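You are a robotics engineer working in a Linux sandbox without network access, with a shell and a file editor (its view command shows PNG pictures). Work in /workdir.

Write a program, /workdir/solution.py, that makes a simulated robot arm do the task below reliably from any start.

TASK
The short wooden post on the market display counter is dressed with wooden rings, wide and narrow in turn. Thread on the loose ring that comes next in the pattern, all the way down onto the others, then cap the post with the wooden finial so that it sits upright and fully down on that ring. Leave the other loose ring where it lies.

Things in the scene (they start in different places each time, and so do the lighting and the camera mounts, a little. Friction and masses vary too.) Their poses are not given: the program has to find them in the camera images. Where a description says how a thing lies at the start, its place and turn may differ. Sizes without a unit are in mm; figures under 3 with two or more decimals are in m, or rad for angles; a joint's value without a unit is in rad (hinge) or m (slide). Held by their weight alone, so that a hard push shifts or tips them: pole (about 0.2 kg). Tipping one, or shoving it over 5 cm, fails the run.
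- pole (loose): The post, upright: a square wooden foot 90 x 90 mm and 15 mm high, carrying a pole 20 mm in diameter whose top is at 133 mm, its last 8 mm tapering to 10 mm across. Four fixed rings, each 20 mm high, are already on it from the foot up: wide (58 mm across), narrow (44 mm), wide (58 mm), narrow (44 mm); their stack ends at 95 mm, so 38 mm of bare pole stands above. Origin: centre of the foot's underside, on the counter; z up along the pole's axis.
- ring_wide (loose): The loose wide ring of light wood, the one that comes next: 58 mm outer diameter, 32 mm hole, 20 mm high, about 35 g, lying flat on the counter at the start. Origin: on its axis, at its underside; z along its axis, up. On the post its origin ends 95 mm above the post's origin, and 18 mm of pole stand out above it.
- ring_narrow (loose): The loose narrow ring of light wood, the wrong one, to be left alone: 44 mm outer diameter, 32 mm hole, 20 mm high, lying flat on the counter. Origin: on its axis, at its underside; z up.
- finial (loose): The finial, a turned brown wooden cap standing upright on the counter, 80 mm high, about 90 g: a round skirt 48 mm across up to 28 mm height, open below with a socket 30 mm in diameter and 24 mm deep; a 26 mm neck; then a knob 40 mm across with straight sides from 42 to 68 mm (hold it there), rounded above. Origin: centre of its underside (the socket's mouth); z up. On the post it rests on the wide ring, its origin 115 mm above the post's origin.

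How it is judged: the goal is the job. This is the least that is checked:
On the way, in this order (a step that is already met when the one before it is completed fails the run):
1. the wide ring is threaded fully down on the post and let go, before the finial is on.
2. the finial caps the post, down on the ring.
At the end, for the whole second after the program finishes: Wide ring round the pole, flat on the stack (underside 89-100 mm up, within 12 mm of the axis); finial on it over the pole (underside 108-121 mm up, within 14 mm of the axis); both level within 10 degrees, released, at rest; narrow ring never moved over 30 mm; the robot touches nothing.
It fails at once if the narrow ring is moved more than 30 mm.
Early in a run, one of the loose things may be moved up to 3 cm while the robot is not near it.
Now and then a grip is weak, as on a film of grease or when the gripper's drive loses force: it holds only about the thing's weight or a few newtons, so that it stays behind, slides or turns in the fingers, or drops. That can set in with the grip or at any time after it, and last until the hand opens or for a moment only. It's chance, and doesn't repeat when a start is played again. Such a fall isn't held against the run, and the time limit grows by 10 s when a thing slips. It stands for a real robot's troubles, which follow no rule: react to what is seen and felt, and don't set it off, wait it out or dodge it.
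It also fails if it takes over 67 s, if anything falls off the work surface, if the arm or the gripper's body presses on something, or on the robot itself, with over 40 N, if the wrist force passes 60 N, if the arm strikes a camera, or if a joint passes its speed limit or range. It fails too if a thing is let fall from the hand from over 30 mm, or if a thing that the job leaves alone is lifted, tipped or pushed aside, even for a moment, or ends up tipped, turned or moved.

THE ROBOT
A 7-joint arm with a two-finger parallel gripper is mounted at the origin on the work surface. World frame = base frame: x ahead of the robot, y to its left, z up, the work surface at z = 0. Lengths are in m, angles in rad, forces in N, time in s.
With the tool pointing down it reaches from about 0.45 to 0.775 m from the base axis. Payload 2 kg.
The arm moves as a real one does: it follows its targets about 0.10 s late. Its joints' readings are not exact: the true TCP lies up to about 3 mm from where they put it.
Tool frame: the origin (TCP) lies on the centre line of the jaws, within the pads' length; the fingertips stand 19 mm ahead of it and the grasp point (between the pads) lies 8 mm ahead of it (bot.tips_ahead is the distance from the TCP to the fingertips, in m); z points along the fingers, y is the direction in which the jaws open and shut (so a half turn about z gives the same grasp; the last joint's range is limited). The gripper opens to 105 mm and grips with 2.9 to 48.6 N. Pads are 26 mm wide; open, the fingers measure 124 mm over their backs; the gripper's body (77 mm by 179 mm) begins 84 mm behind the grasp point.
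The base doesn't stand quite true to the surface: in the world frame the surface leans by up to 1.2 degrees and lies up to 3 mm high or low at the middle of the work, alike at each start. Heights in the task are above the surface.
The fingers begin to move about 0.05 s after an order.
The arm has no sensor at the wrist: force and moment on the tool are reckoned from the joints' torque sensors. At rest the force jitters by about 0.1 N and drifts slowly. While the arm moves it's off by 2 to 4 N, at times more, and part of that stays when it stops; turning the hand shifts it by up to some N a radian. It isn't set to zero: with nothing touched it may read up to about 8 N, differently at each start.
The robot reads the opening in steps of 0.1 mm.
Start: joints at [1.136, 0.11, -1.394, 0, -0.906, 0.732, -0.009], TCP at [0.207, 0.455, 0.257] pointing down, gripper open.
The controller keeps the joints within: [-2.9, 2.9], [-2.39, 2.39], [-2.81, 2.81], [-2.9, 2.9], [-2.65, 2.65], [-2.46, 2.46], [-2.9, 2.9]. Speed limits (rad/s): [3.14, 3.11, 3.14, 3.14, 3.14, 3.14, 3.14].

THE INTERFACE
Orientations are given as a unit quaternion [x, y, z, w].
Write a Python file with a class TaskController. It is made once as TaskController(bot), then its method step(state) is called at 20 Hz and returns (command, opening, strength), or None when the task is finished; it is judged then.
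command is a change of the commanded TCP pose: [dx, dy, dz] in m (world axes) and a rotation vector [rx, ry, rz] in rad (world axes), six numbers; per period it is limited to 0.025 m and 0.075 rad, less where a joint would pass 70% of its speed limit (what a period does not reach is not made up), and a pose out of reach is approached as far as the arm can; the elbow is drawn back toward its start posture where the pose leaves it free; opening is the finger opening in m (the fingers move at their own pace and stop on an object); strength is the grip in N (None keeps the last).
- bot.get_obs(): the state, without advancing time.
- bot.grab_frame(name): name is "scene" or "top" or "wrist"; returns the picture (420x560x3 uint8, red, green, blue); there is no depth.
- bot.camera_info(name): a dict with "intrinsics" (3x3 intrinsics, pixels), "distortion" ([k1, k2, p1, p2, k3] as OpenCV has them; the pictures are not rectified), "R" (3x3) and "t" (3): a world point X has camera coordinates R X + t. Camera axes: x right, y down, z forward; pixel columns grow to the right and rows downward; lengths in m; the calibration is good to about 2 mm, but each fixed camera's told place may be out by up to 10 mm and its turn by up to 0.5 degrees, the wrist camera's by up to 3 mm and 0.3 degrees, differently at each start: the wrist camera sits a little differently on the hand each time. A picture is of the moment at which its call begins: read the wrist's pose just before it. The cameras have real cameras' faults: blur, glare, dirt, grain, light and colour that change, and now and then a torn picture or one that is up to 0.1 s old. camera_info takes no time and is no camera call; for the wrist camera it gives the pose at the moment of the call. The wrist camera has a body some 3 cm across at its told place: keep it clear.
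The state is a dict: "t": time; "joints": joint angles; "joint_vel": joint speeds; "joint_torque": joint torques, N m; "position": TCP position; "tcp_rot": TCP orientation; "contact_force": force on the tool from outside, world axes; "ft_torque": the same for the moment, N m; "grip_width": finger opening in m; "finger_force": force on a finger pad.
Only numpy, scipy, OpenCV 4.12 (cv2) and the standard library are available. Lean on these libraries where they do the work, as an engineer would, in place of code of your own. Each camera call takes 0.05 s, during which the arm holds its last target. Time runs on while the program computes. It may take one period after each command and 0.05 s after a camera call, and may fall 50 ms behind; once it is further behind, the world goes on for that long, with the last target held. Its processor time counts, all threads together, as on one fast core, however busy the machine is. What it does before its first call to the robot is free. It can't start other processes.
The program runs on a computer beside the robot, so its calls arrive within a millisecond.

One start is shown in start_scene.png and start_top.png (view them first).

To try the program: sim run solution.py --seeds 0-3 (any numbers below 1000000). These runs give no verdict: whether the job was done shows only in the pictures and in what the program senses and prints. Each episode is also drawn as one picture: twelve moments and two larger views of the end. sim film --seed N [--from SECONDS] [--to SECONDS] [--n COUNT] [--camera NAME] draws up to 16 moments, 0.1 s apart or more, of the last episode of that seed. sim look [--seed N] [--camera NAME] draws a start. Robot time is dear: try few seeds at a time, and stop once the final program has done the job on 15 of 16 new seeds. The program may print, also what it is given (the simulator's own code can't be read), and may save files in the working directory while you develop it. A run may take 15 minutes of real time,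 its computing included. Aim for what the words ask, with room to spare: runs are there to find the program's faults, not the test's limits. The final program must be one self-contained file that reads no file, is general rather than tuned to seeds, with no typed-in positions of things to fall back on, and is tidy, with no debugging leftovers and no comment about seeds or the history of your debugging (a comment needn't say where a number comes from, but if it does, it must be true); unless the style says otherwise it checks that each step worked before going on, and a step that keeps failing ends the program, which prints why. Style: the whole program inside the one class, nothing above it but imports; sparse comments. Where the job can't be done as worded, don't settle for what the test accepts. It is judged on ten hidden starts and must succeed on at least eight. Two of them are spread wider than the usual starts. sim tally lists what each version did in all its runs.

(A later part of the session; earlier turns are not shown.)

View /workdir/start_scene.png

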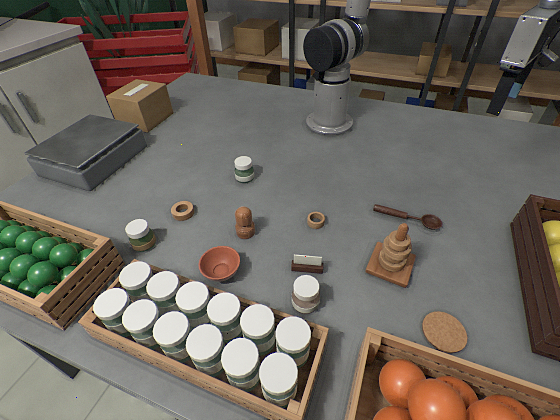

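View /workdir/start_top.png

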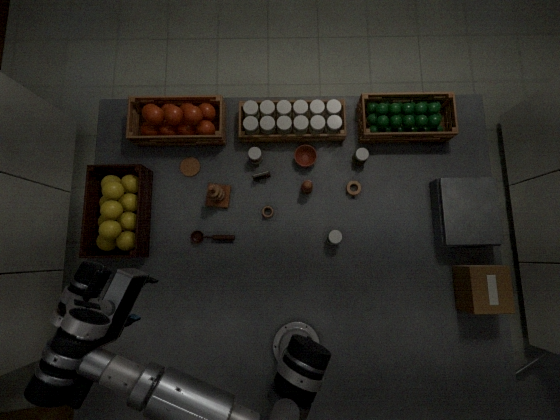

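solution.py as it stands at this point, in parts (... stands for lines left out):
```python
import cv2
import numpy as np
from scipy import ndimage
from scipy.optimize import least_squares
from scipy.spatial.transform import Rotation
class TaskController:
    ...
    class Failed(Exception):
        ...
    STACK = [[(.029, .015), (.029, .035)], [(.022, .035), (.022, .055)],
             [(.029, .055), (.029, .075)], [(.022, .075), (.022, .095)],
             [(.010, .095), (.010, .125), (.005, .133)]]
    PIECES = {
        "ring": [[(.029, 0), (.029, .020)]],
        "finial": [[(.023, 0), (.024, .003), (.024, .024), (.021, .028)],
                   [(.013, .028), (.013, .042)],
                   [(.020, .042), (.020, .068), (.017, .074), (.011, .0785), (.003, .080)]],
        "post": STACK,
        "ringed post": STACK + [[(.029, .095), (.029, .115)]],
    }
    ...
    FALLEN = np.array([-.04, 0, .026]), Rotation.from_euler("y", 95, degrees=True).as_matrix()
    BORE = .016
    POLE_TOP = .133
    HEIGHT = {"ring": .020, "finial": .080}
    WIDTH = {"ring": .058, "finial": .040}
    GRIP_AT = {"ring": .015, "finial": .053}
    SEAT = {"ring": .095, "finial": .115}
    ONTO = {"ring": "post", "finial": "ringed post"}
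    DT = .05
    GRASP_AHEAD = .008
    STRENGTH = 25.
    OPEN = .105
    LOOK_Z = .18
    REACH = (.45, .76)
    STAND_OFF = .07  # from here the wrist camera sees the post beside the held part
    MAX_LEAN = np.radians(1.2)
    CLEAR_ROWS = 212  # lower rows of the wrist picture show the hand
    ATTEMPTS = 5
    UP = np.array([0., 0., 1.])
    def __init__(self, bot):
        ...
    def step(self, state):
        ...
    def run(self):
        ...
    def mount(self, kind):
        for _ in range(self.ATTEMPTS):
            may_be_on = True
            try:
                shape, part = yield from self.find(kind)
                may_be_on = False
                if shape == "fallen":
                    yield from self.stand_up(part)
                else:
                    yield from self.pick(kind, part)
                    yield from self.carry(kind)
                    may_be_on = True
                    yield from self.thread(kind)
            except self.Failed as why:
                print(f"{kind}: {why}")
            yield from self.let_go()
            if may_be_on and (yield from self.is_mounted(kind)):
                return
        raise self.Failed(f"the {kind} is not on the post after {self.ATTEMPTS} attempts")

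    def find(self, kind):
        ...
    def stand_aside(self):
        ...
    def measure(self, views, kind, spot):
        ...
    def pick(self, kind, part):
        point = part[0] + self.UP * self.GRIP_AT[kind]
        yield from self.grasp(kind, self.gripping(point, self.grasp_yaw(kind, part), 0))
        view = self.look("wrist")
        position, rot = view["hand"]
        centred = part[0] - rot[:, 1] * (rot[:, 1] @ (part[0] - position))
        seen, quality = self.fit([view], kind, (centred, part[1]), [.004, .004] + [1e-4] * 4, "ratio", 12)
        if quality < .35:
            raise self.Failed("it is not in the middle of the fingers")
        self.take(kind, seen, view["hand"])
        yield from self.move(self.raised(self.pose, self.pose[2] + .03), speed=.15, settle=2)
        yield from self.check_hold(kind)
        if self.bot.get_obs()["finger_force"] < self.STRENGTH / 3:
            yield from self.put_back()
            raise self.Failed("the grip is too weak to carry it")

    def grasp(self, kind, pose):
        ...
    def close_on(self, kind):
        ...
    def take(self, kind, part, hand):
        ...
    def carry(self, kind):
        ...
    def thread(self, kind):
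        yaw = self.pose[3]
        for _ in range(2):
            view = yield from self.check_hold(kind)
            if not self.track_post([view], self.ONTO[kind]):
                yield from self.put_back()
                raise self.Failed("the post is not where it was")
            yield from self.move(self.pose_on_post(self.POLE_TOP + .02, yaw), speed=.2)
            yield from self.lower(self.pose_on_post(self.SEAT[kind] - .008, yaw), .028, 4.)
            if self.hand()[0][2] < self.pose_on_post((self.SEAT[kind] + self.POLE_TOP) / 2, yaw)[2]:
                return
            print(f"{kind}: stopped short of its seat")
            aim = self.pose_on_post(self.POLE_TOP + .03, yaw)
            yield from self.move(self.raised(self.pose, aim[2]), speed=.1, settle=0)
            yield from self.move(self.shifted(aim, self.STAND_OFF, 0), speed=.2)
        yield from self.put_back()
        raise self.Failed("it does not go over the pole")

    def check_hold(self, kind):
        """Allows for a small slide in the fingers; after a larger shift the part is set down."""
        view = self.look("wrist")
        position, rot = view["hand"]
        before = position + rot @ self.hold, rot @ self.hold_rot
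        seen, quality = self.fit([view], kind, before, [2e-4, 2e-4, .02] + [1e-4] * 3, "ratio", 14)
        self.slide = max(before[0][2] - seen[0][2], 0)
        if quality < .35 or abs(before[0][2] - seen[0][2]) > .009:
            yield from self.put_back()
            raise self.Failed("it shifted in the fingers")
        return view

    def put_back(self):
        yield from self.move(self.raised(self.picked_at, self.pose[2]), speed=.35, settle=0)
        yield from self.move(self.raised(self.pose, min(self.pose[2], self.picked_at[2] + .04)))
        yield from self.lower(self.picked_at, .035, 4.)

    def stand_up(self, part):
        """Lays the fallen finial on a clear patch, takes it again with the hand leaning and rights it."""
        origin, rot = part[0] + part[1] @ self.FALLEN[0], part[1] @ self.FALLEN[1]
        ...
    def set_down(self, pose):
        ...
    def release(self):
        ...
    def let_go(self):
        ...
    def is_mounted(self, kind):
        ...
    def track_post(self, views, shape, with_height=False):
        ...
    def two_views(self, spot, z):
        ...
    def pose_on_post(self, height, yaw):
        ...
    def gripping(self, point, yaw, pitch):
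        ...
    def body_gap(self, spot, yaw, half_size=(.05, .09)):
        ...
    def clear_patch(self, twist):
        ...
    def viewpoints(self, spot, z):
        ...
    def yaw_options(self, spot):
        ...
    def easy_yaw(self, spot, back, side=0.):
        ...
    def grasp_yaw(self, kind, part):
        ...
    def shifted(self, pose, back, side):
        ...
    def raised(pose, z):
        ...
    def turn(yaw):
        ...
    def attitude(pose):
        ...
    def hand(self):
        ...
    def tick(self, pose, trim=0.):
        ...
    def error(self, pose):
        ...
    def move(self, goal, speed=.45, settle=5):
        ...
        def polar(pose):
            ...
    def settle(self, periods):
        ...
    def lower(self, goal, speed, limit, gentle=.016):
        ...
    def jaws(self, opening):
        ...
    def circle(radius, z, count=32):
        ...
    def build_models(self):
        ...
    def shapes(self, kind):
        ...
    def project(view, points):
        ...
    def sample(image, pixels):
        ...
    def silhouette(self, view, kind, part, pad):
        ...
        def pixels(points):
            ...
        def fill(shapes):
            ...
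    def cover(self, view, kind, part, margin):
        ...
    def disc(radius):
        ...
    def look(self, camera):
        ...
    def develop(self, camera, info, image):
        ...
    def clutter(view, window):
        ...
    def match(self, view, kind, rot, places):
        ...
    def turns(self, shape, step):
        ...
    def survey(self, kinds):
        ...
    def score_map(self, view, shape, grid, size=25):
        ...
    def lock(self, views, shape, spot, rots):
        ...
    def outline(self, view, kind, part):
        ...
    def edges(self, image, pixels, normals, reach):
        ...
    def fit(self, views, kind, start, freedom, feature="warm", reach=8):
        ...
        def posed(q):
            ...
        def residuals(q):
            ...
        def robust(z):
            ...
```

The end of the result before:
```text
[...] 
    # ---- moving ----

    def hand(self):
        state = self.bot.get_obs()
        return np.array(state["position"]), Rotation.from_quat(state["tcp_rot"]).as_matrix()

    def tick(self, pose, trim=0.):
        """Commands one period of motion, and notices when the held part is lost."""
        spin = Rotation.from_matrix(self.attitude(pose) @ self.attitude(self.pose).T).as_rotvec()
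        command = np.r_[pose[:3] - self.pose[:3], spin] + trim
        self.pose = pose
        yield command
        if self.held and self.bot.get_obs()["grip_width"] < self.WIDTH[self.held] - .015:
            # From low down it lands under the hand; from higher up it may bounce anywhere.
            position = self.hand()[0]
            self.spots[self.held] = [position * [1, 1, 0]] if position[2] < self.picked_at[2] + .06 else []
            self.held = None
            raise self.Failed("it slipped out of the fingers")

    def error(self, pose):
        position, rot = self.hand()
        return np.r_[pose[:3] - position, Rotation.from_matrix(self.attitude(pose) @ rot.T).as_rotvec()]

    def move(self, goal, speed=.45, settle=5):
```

```bash
cd /workdir; python3 - <<'E'
import re
s=open('solution.py').read()
def rep(a,b):
    global s
    assert s.count(a)==1,a
    s=s.replace(a,b)
s=re.sub(r' +yield from self.put_back\(\)\n','',s)
rep('''                print(f"{kind}: {why}")
''','''                print(f"{kind}: {why}")
                if self.held:
                    yield from self.put_back()
''')
rep('''        yield from self.move(self.raised(self.picked_at, self.pose[2]), speed=.35, settle=0)
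        yield from self.move(self.raised(self.pose, min(self.pose[2], self.picked_at[2] + .04)))
        yield from self.lower(self.picked_at, .035, 4.)
''','''        try:
            yield from self.move(self.raised(self.picked_at, self.pose[2]), speed=.35, settle=0)
            yield from self.move(self.raised(self.pose, min(self.pose[2], self.picked_at[2] + .04)))
            yield from self.lower(self.picked_at, .04, 4.)
        except self.Failed as why:
            print(f"while putting it back: {why}")
''')
rep("after a larger shift the part is set down.","a larger shift calls for a new grasp.")
open('solution.py','w').write(s)
E
sim run solution.py --seeds 100-107 | tee final.log
```

```text
seed 100: stopped at 17.02 s: the program stopped with an error, or used up its computing time (17.02 s, 0.78 s of it while the program computed)
  peaks (forces smoothed over 0.04 s; joint_speed as a share of its limit): {'wrist_N': 1.76, 'joint_speed': 0.35}
  printed:
    Traceback (most recent call last):
    ValueError: could not convert string to float: 'P'
    ring: it slipped out of the fingers
seed 101: stopped at 10.88 s: the program stopped with an error, or used up its computing time (10.88 s, 1.13 s of it while the program computed)
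  peaks (forces smoothed over 0.04 s; joint_speed as a share of its limit): {'wrist_N': 1.54, 'joint_speed': 0.26}
  printed:
    Traceback (most recent call last):
    ValueError: could not convert string to float: 'P'
seed 102: stopped at 10.07 s: the program stopped with an error, or used up its computing time (10.07 s, 0.68 s of it while the program computed)
  peaks (forces smoothed over 0.04 s; joint_speed as a share of its limit): {'wrist_N': 1.51, 'joint_speed': 0.27}
  printed:
    Traceback (most recent call last):
    ValueError: could not convert string to float: 'P'
seed 103: stopped at 11.98 s: the program stopped with an error, or used up its computing time (11.98 s, 0.83 s of it while the program computed)
  peaks (forces smoothed over 0.04 s; joint_speed as a share of its limit): {'wrist_N': 1.72, 'joint_speed': 0.28}
  printed:
    Traceback (most recent call last):
    ValueError: could not convert string to float: 'P'
seed 104: stopped at 11.67 s: the program stopped with an error, or used up its computing time (11.67 s, 0.72 s of it while the program computed)
  peaks (forces smoothed over 0.04 s; joint_speed as a share of its limit): {'wrist_N': 1.73, 'joint_speed': 0.27}
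  printed:
    Traceback (most recent call last):
    ValueError: could not convert string to float: 'P'
seed 105: stopped at 10.80 s: the program stopped with an error, or used up its computing time (10.8 s, 0.8 s of it while the program computed)
  peaks (forces smoothed over 0.04 s; joint_speed as a share of its limit): {'wrist_N': 1.75, 'joint_speed': 0.19}
  printed:
    Traceback (most recent call last):
    ValueError: could not convert string to float: 'P'
seed 106: stopped at 10.49 s: the program stopped with an error, or used up its computing time (10.49 s, 1.29 s of it while the program computed)
  peaks (forces smoothed over 0.04 s; joint_speed as a share of its limit): {'wrist_N': 1.73, 'joint_speed': 0.38}
  printed:
    Traceback (most recent call last):
    ValueError: could not convert string to float: 'P'
seed 107: stopped at 17.33 s: the program stopped with an error, or used up its computing time (17.33 s, 1.08 s of it while the program computed)
  peaks (forces smoothed over 0.04 s; joint_speed as a share of its limit): {'wrist_N': 1.78, 'joint_speed': 0.25}
  printed:
    Traceback (most recent call last):
    ValueError: could not convert string to float: 'P'
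    ring: it slipped out of the fingers
seed 100 drawn, picture: /workdir/pics/film_44_100.png
seed 101 drawn, picture: /workdir/pics/film_44_101.png
seed 102 drawn, picture: /workdir/pics/film_44_102.png
seed 103 drawn, picture: /workdir/pics/film_44_103.png
seed 104 drawn, picture: /workdir/pics/film_44_104.png
seed 105 drawn, picture: /workdir/pics/film_44_105.png
seed 106 drawn, picture: /workdir/pics/film_44_106.png
seed 107 drawn, picture: /workdir/pics/film_44_107.png
8 run
```

```bash
cd /workdir; sed -i 's/yield from self.check_hold/self.check_hold/' solution.py; python3 - <<'E'
import ast,re
src=open('solution.py').read(); c=ast.parse(src).body[-1]
gen={f.name for f in c.body if isinstance(f,ast.FunctionDef) and any(isinstance(n,(ast.Yield,ast.YieldFrom)) for n in ast.walk(f))}
for m in re.finditer(r'(yield from )?self\.(\w+)\(',src):
    if bool(m[1])!=(m[2] in gen): print('mismatch',m[0])
E
sim run solution.py --seeds 108-109 | tee final.log
```

```text
mismatch self.run(
seed 108: ran (35.64 s, 0.84 s of it while the program computed)
  peaks (forces smoothed over 0.04 s; joint_speed as a share of its limit): {'wrist_N': 7.85, 'joint_speed': 0.26}
  printed:
    done: ring and finial are on the post
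seed 109: ran (36.88 s, 1.08 s of it while the program computed)
  peaks (forces smoothed over 0.04 s; joint_speed as a share of its limit): {'wrist_N': 9.77, 'joint_speed': 0.27}
  printed:
    done: ring and finial are on the post
seed 108 drawn, picture: /workdir/pics/film_46_108.png
seed 109 drawn, picture: /workdir/pics/film_46_109.png
2 run
```

```bash
cd /workdir; sim run solution.py --seeds 110-116 | tee -a final.log | grep -v drawn
```

```text
seed 110: ran (39.78 s, 0.68 s of it while the program computed)
  peaks (forces smoothed over 0.04 s; joint_speed as a share of its limit): {'wrist_N': 8.05, 'joint_speed': 0.25}
  printed:
    done: ring and finial are on the post
seed 111: ran (37.76 s, 1.06 s of it while the program computed)
  peaks (forces smoothed over 0.04 s; joint_speed as a share of its limit): {'wrist_N': 12.13, 'joint_speed': 0.28}
  printed:
    done: ring and finial are on the post
seed 112: ran (44.01 s, 1.26 s of it while the program computed)
  peaks (forces smoothed over 0.04 s; joint_speed as a share of its limit): {'wrist_N': 8.19, 'joint_speed': 0.27}
  printed:
    finial: it shifted in the fingers
    done: ring and finial are on the post
seed 113: ran (38.19 s, 0.79 s of it while the program computed)
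  peaks (forces smoothed over 0.04 s; joint_speed as a share of its limit): {'wrist_N': 9.18, 'joint_speed': 0.28}
  printed:
    done: ring and finial are on the post
seed 114: ran (34.33 s, 1.02 s of it while the program computed)
  peaks (forces smoothed over 0.04 s; joint_speed as a share of its limit): {'wrist_N': 11.37, 'joint_speed': 0.42}
  printed:
    done: ring and finial are on the post
seed 115: ran (38.42 s, 1.12 s of it while the program computed)
  peaks (forces smoothed over 0.04 s; joint_speed as a share of its limit): {'wrist_N': 9.14, 'joint_speed': 0.42}
  printed:
    done: ring and finial are on the post
seed 116: ran (48.57 s, 1.02 s of it while the program computed)
  peaks (forces smoothed over 0.04 s; joint_speed as a share of its limit): {'wrist_N': 11.35, 'joint_speed': 0.41}
  printed:
    ring: the grip is too weak to carry it
    done: ring and finial are on the post
7 run
```

```bash
cd /workdir; sim run solution.py --seeds 117-123 | tee -a final.log | grep -v drawn; python3 - <<'E'
import cv2,glob,numpy as np
ims=[];sc=[]
for s in range(108,124):
    im=cv2.imread(sorted(glob.glob(f'pics/film_*_{s}.png'))[-1])
    a=im[675:1000,0:600].copy(); cv2.putText(a,str(s),(500,25),0,.8,(0,255,255),2); ims.append(cv2.resize(a,(480,260)))
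    sc.append(np.hstack([cv2.resize(x[60:200,40:280],None,fx=2,fy=2,interpolation=cv2.INTER_CUBIC) for x in (im[0:225,0:300],im[450:675,900:1200])]))
cv2.imwrite('m.png',np.vstack([np.hstack(ims[i:i+4]) for i in range(0,16,4)]))
cv2.imwrite('m0.png',np.vstack([np.hstack(sc[i:i+2]) for i in range(0,16,2)]))
E
```

View /workdir/m.png

View /workdir/m0.png

```text
seed 117: ran (36.4 s, 1.2 s of it while the program computed)
  peaks (forces smoothed over 0.04 s; joint_speed as a share of its limit): {'wrist_N': 8.26, 'joint_speed': 0.24}
  printed:
    done: ring and finial are on the post
seed 118: ran (36.26 s, 0.71 s of it while the program computed)
  peaks (forces smoothed over 0.04 s; joint_speed as a share of its limit): {'wrist_N': 8.94, 'joint_speed': 0.43}
  printed:
    done: ring and finial are on the post
seed 119: ran (34.88 s, 0.78 s of it while the program computed)
  peaks (forces smoothed over 0.04 s; joint_speed as a share of its limit): {'wrist_N': 11.44, 'joint_speed': 0.36}
  printed:
    done: ring and finial are on the post
seed 120: stopped at 67.00 s: out of time (67.0 s, 1.16 s of it while the program computed)
  peaks (forces smoothed over 0.04 s; joint_speed as a share of its limit): {'wrist_N': 1.73, 'joint_speed': 0.51}
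  printed:
    ring: cannot find the ring
    ring: cannot find the ring
seed 121: ran (38.05 s, 0.85 s of it while the program computed)
  peaks (forces smoothed over 0.04 s; joint_speed as a share of its limit): {'wrist_N': 9.9, 'joint_speed': 0.3}
  printed:
    done: ring and finial are on the post
seed 122: ran (40.62 s, 0.97 s of it while the program computed)
  peaks (forces smoothed over 0.04 s; joint_speed as a share of its limit): {'wrist_N': 10.72, 'joint_speed': 0.28}
  printed:
    done: ring and finial are on the post
seed 123: ran (37.83 s, 1.12 s of it while the program computed)
  peaks (forces smoothed over 0.04 s; joint_speed as a share of its limit): {'wrist_N': 8.55, 'joint_speed': 0.42}
  printed:
    done: ring and finial are on the post
7 run
```

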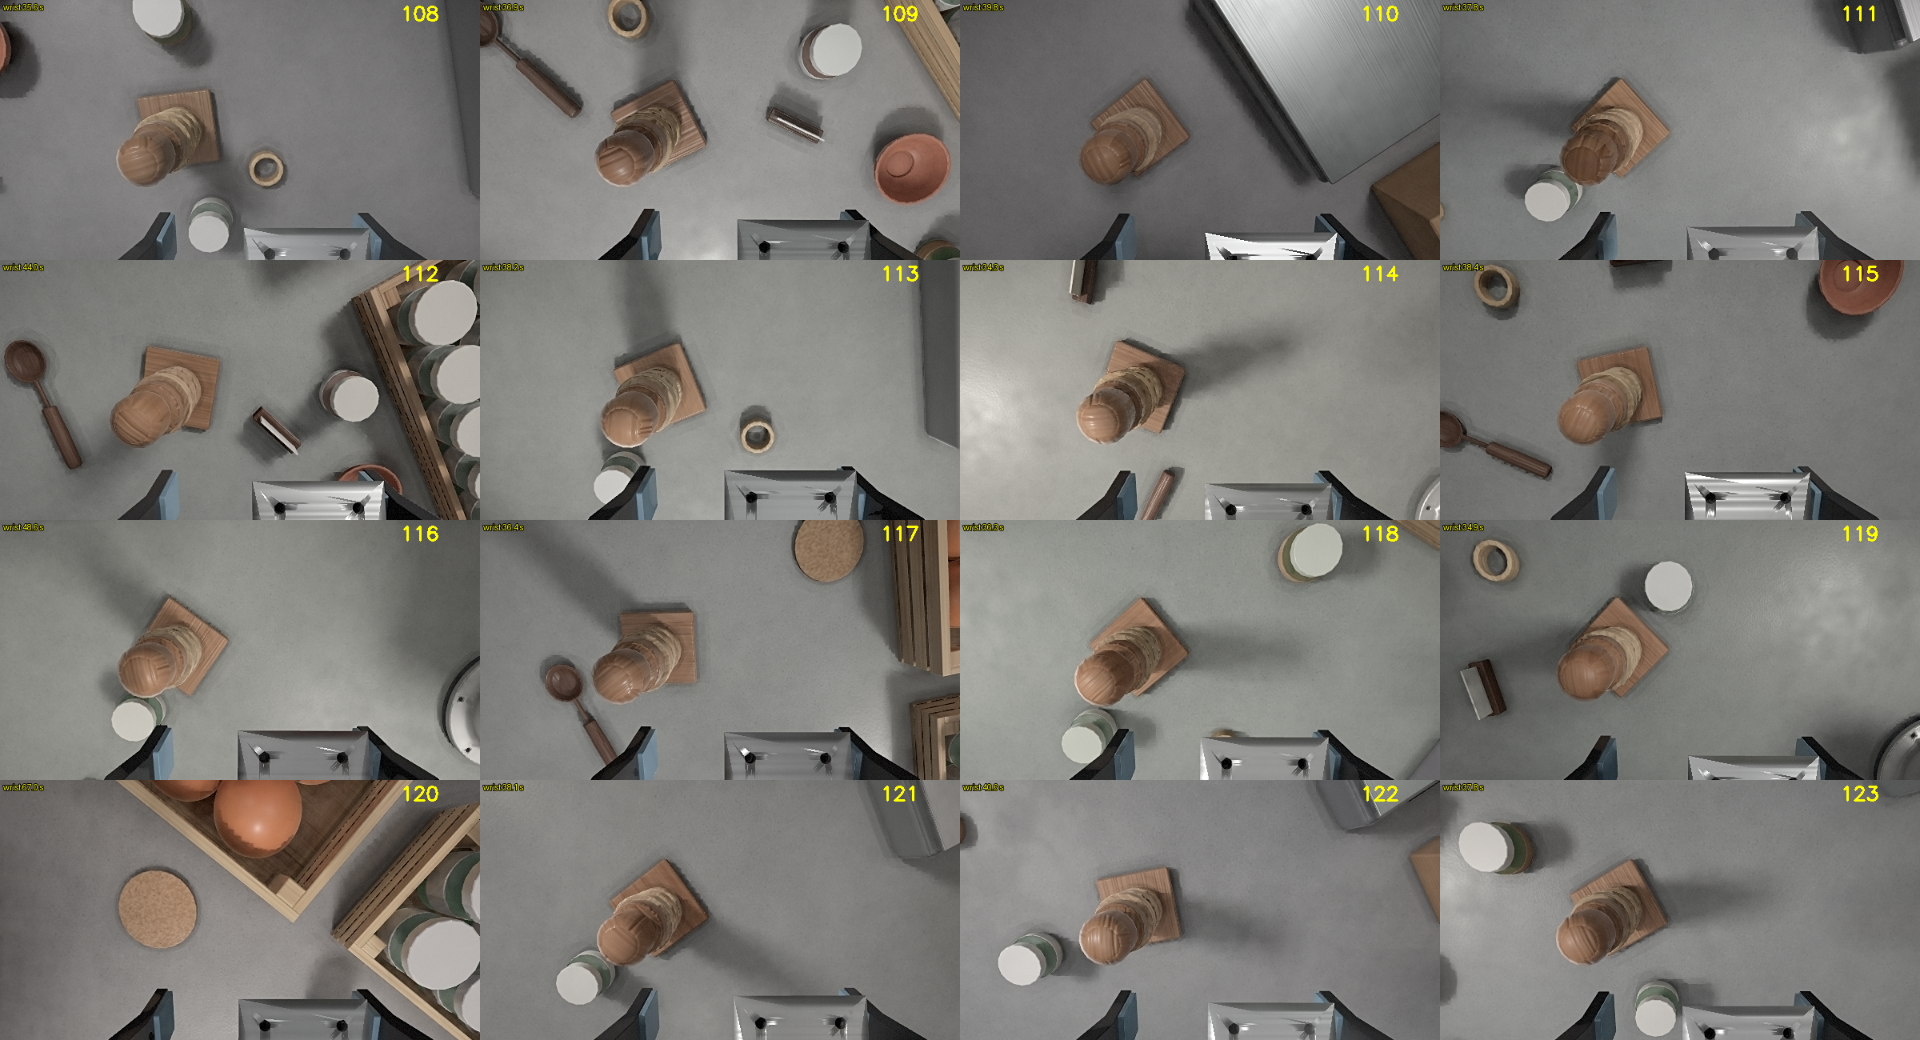

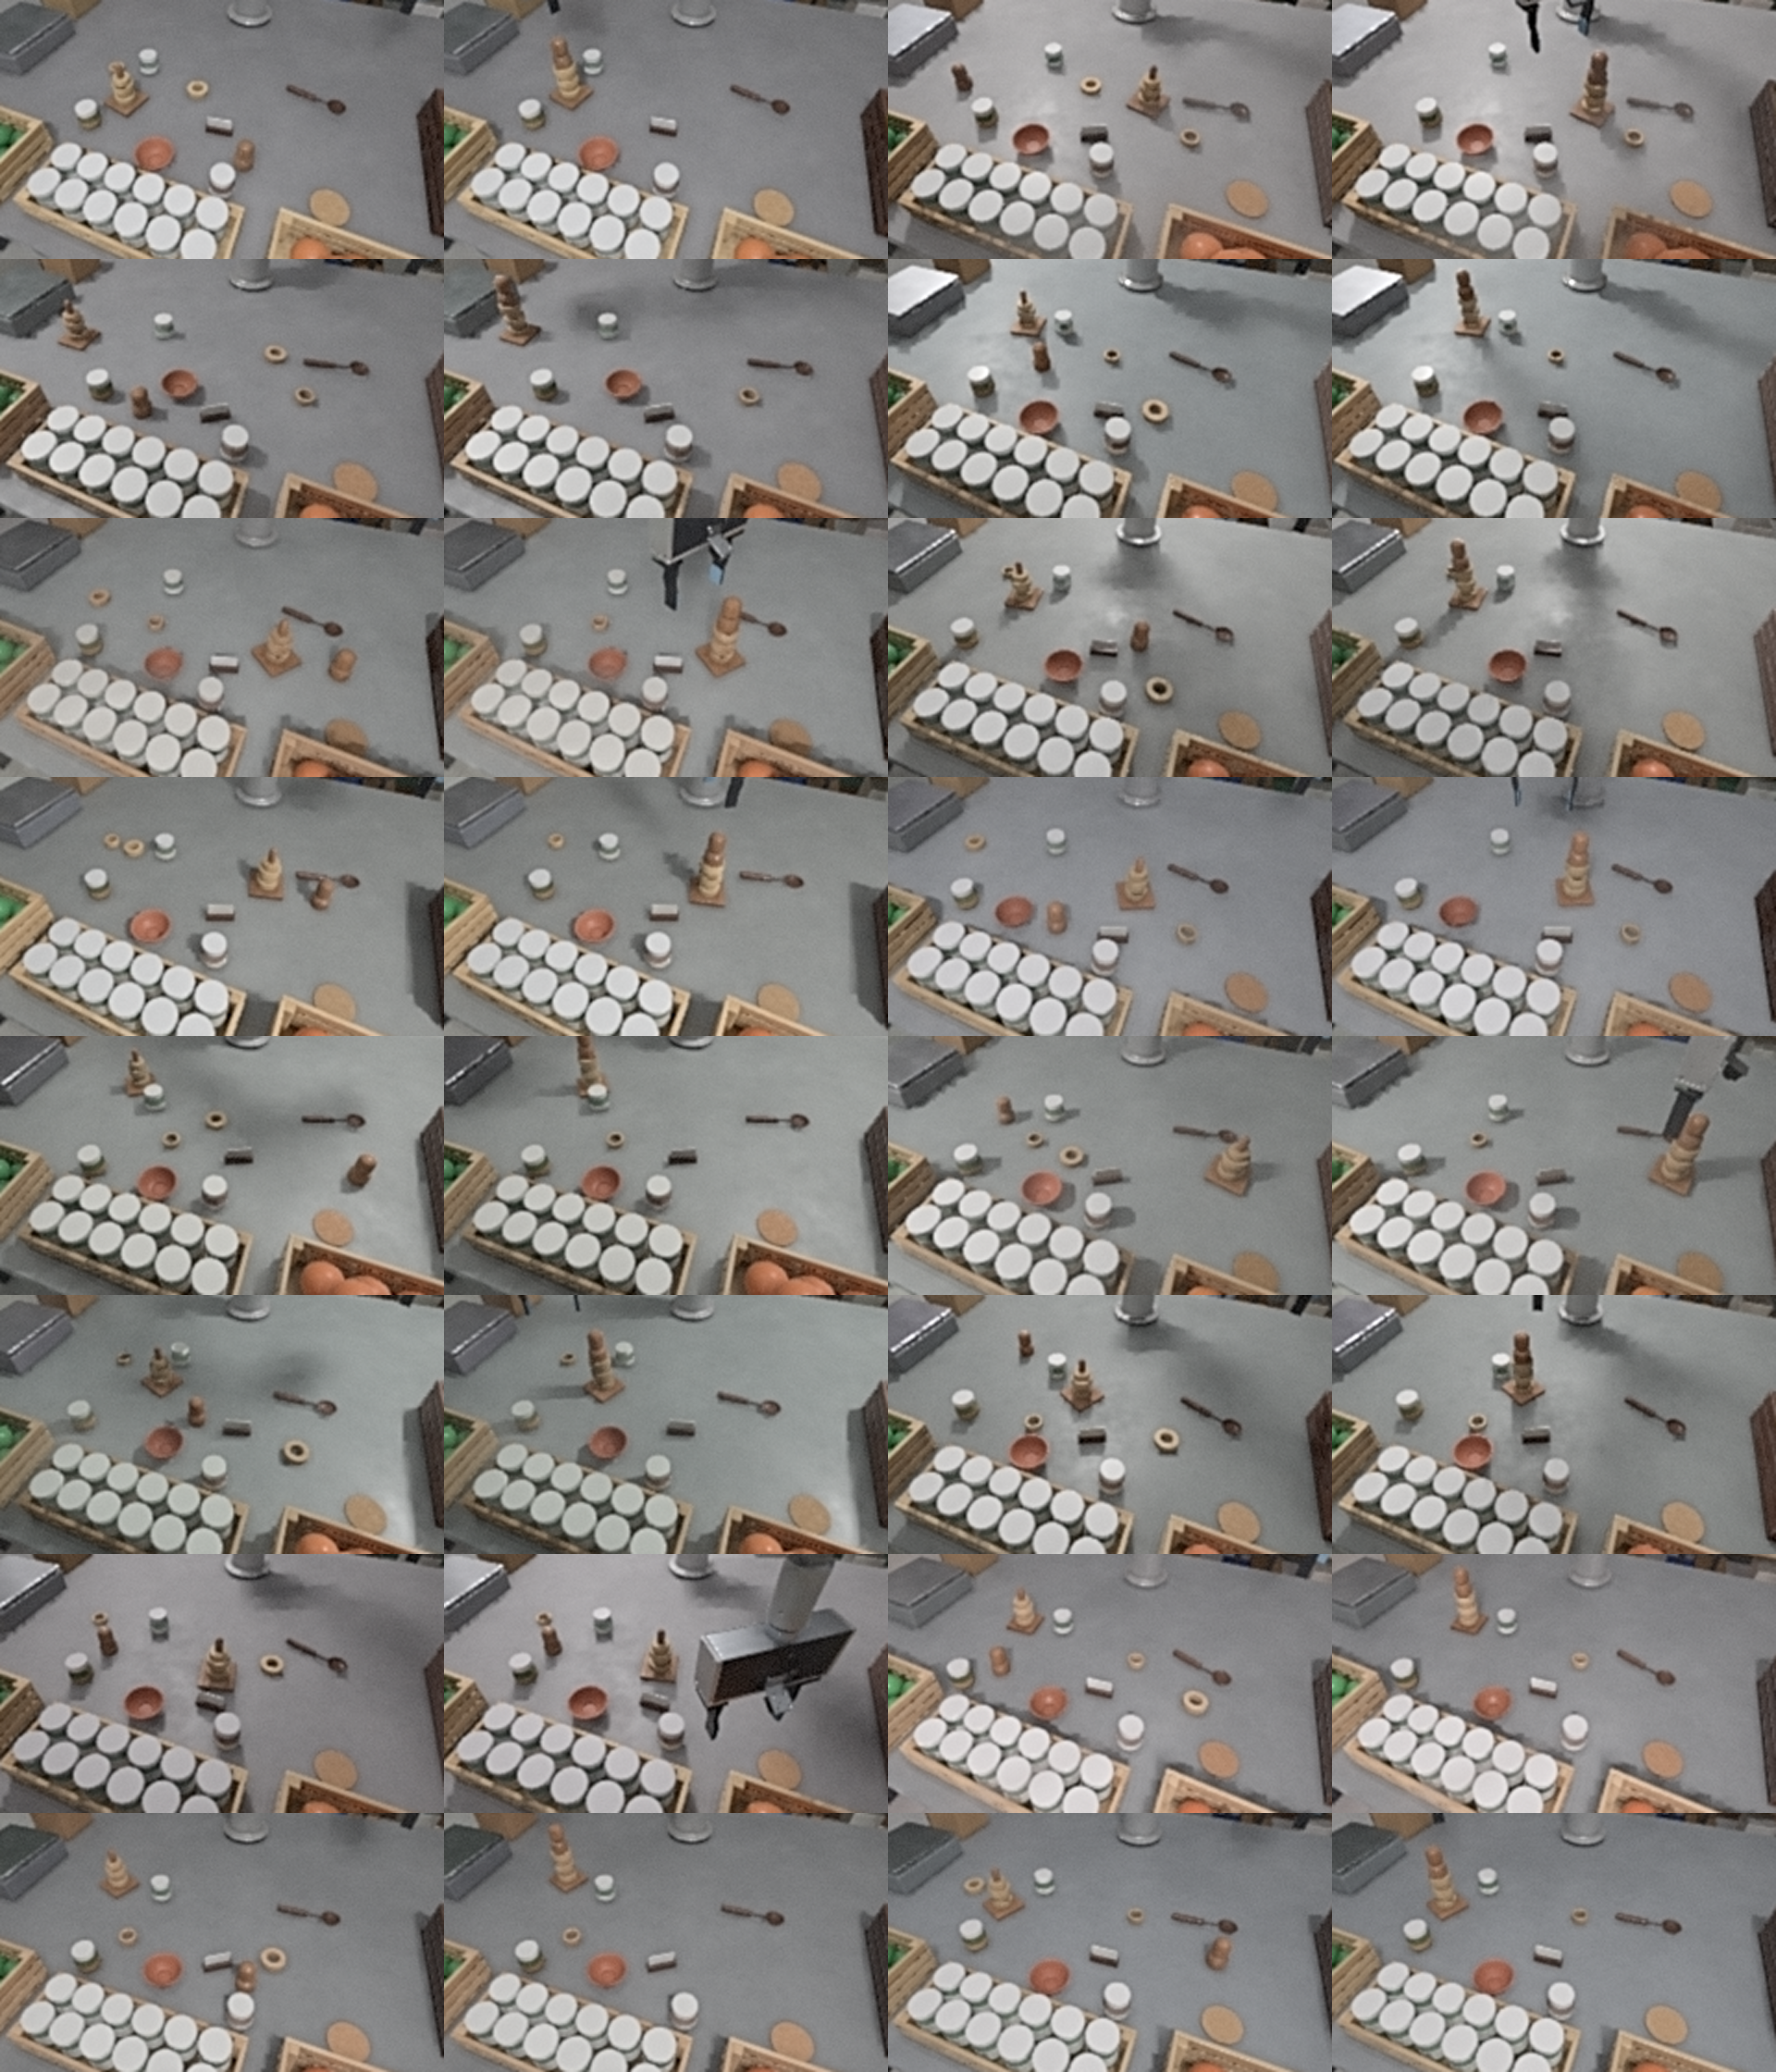

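```bash
cd /workdir; sim film --seed 120 --from 3 --to 11 --n 16 --camera wrist; sim look --seed 120 --camera wrist
```

```text
picture: /workdir/pics/part_3_120.png
picture: /workdir/pics/look_11.png
```

View /workdir/pics/part_3_120.png

View /workdir/pics/look_11.png

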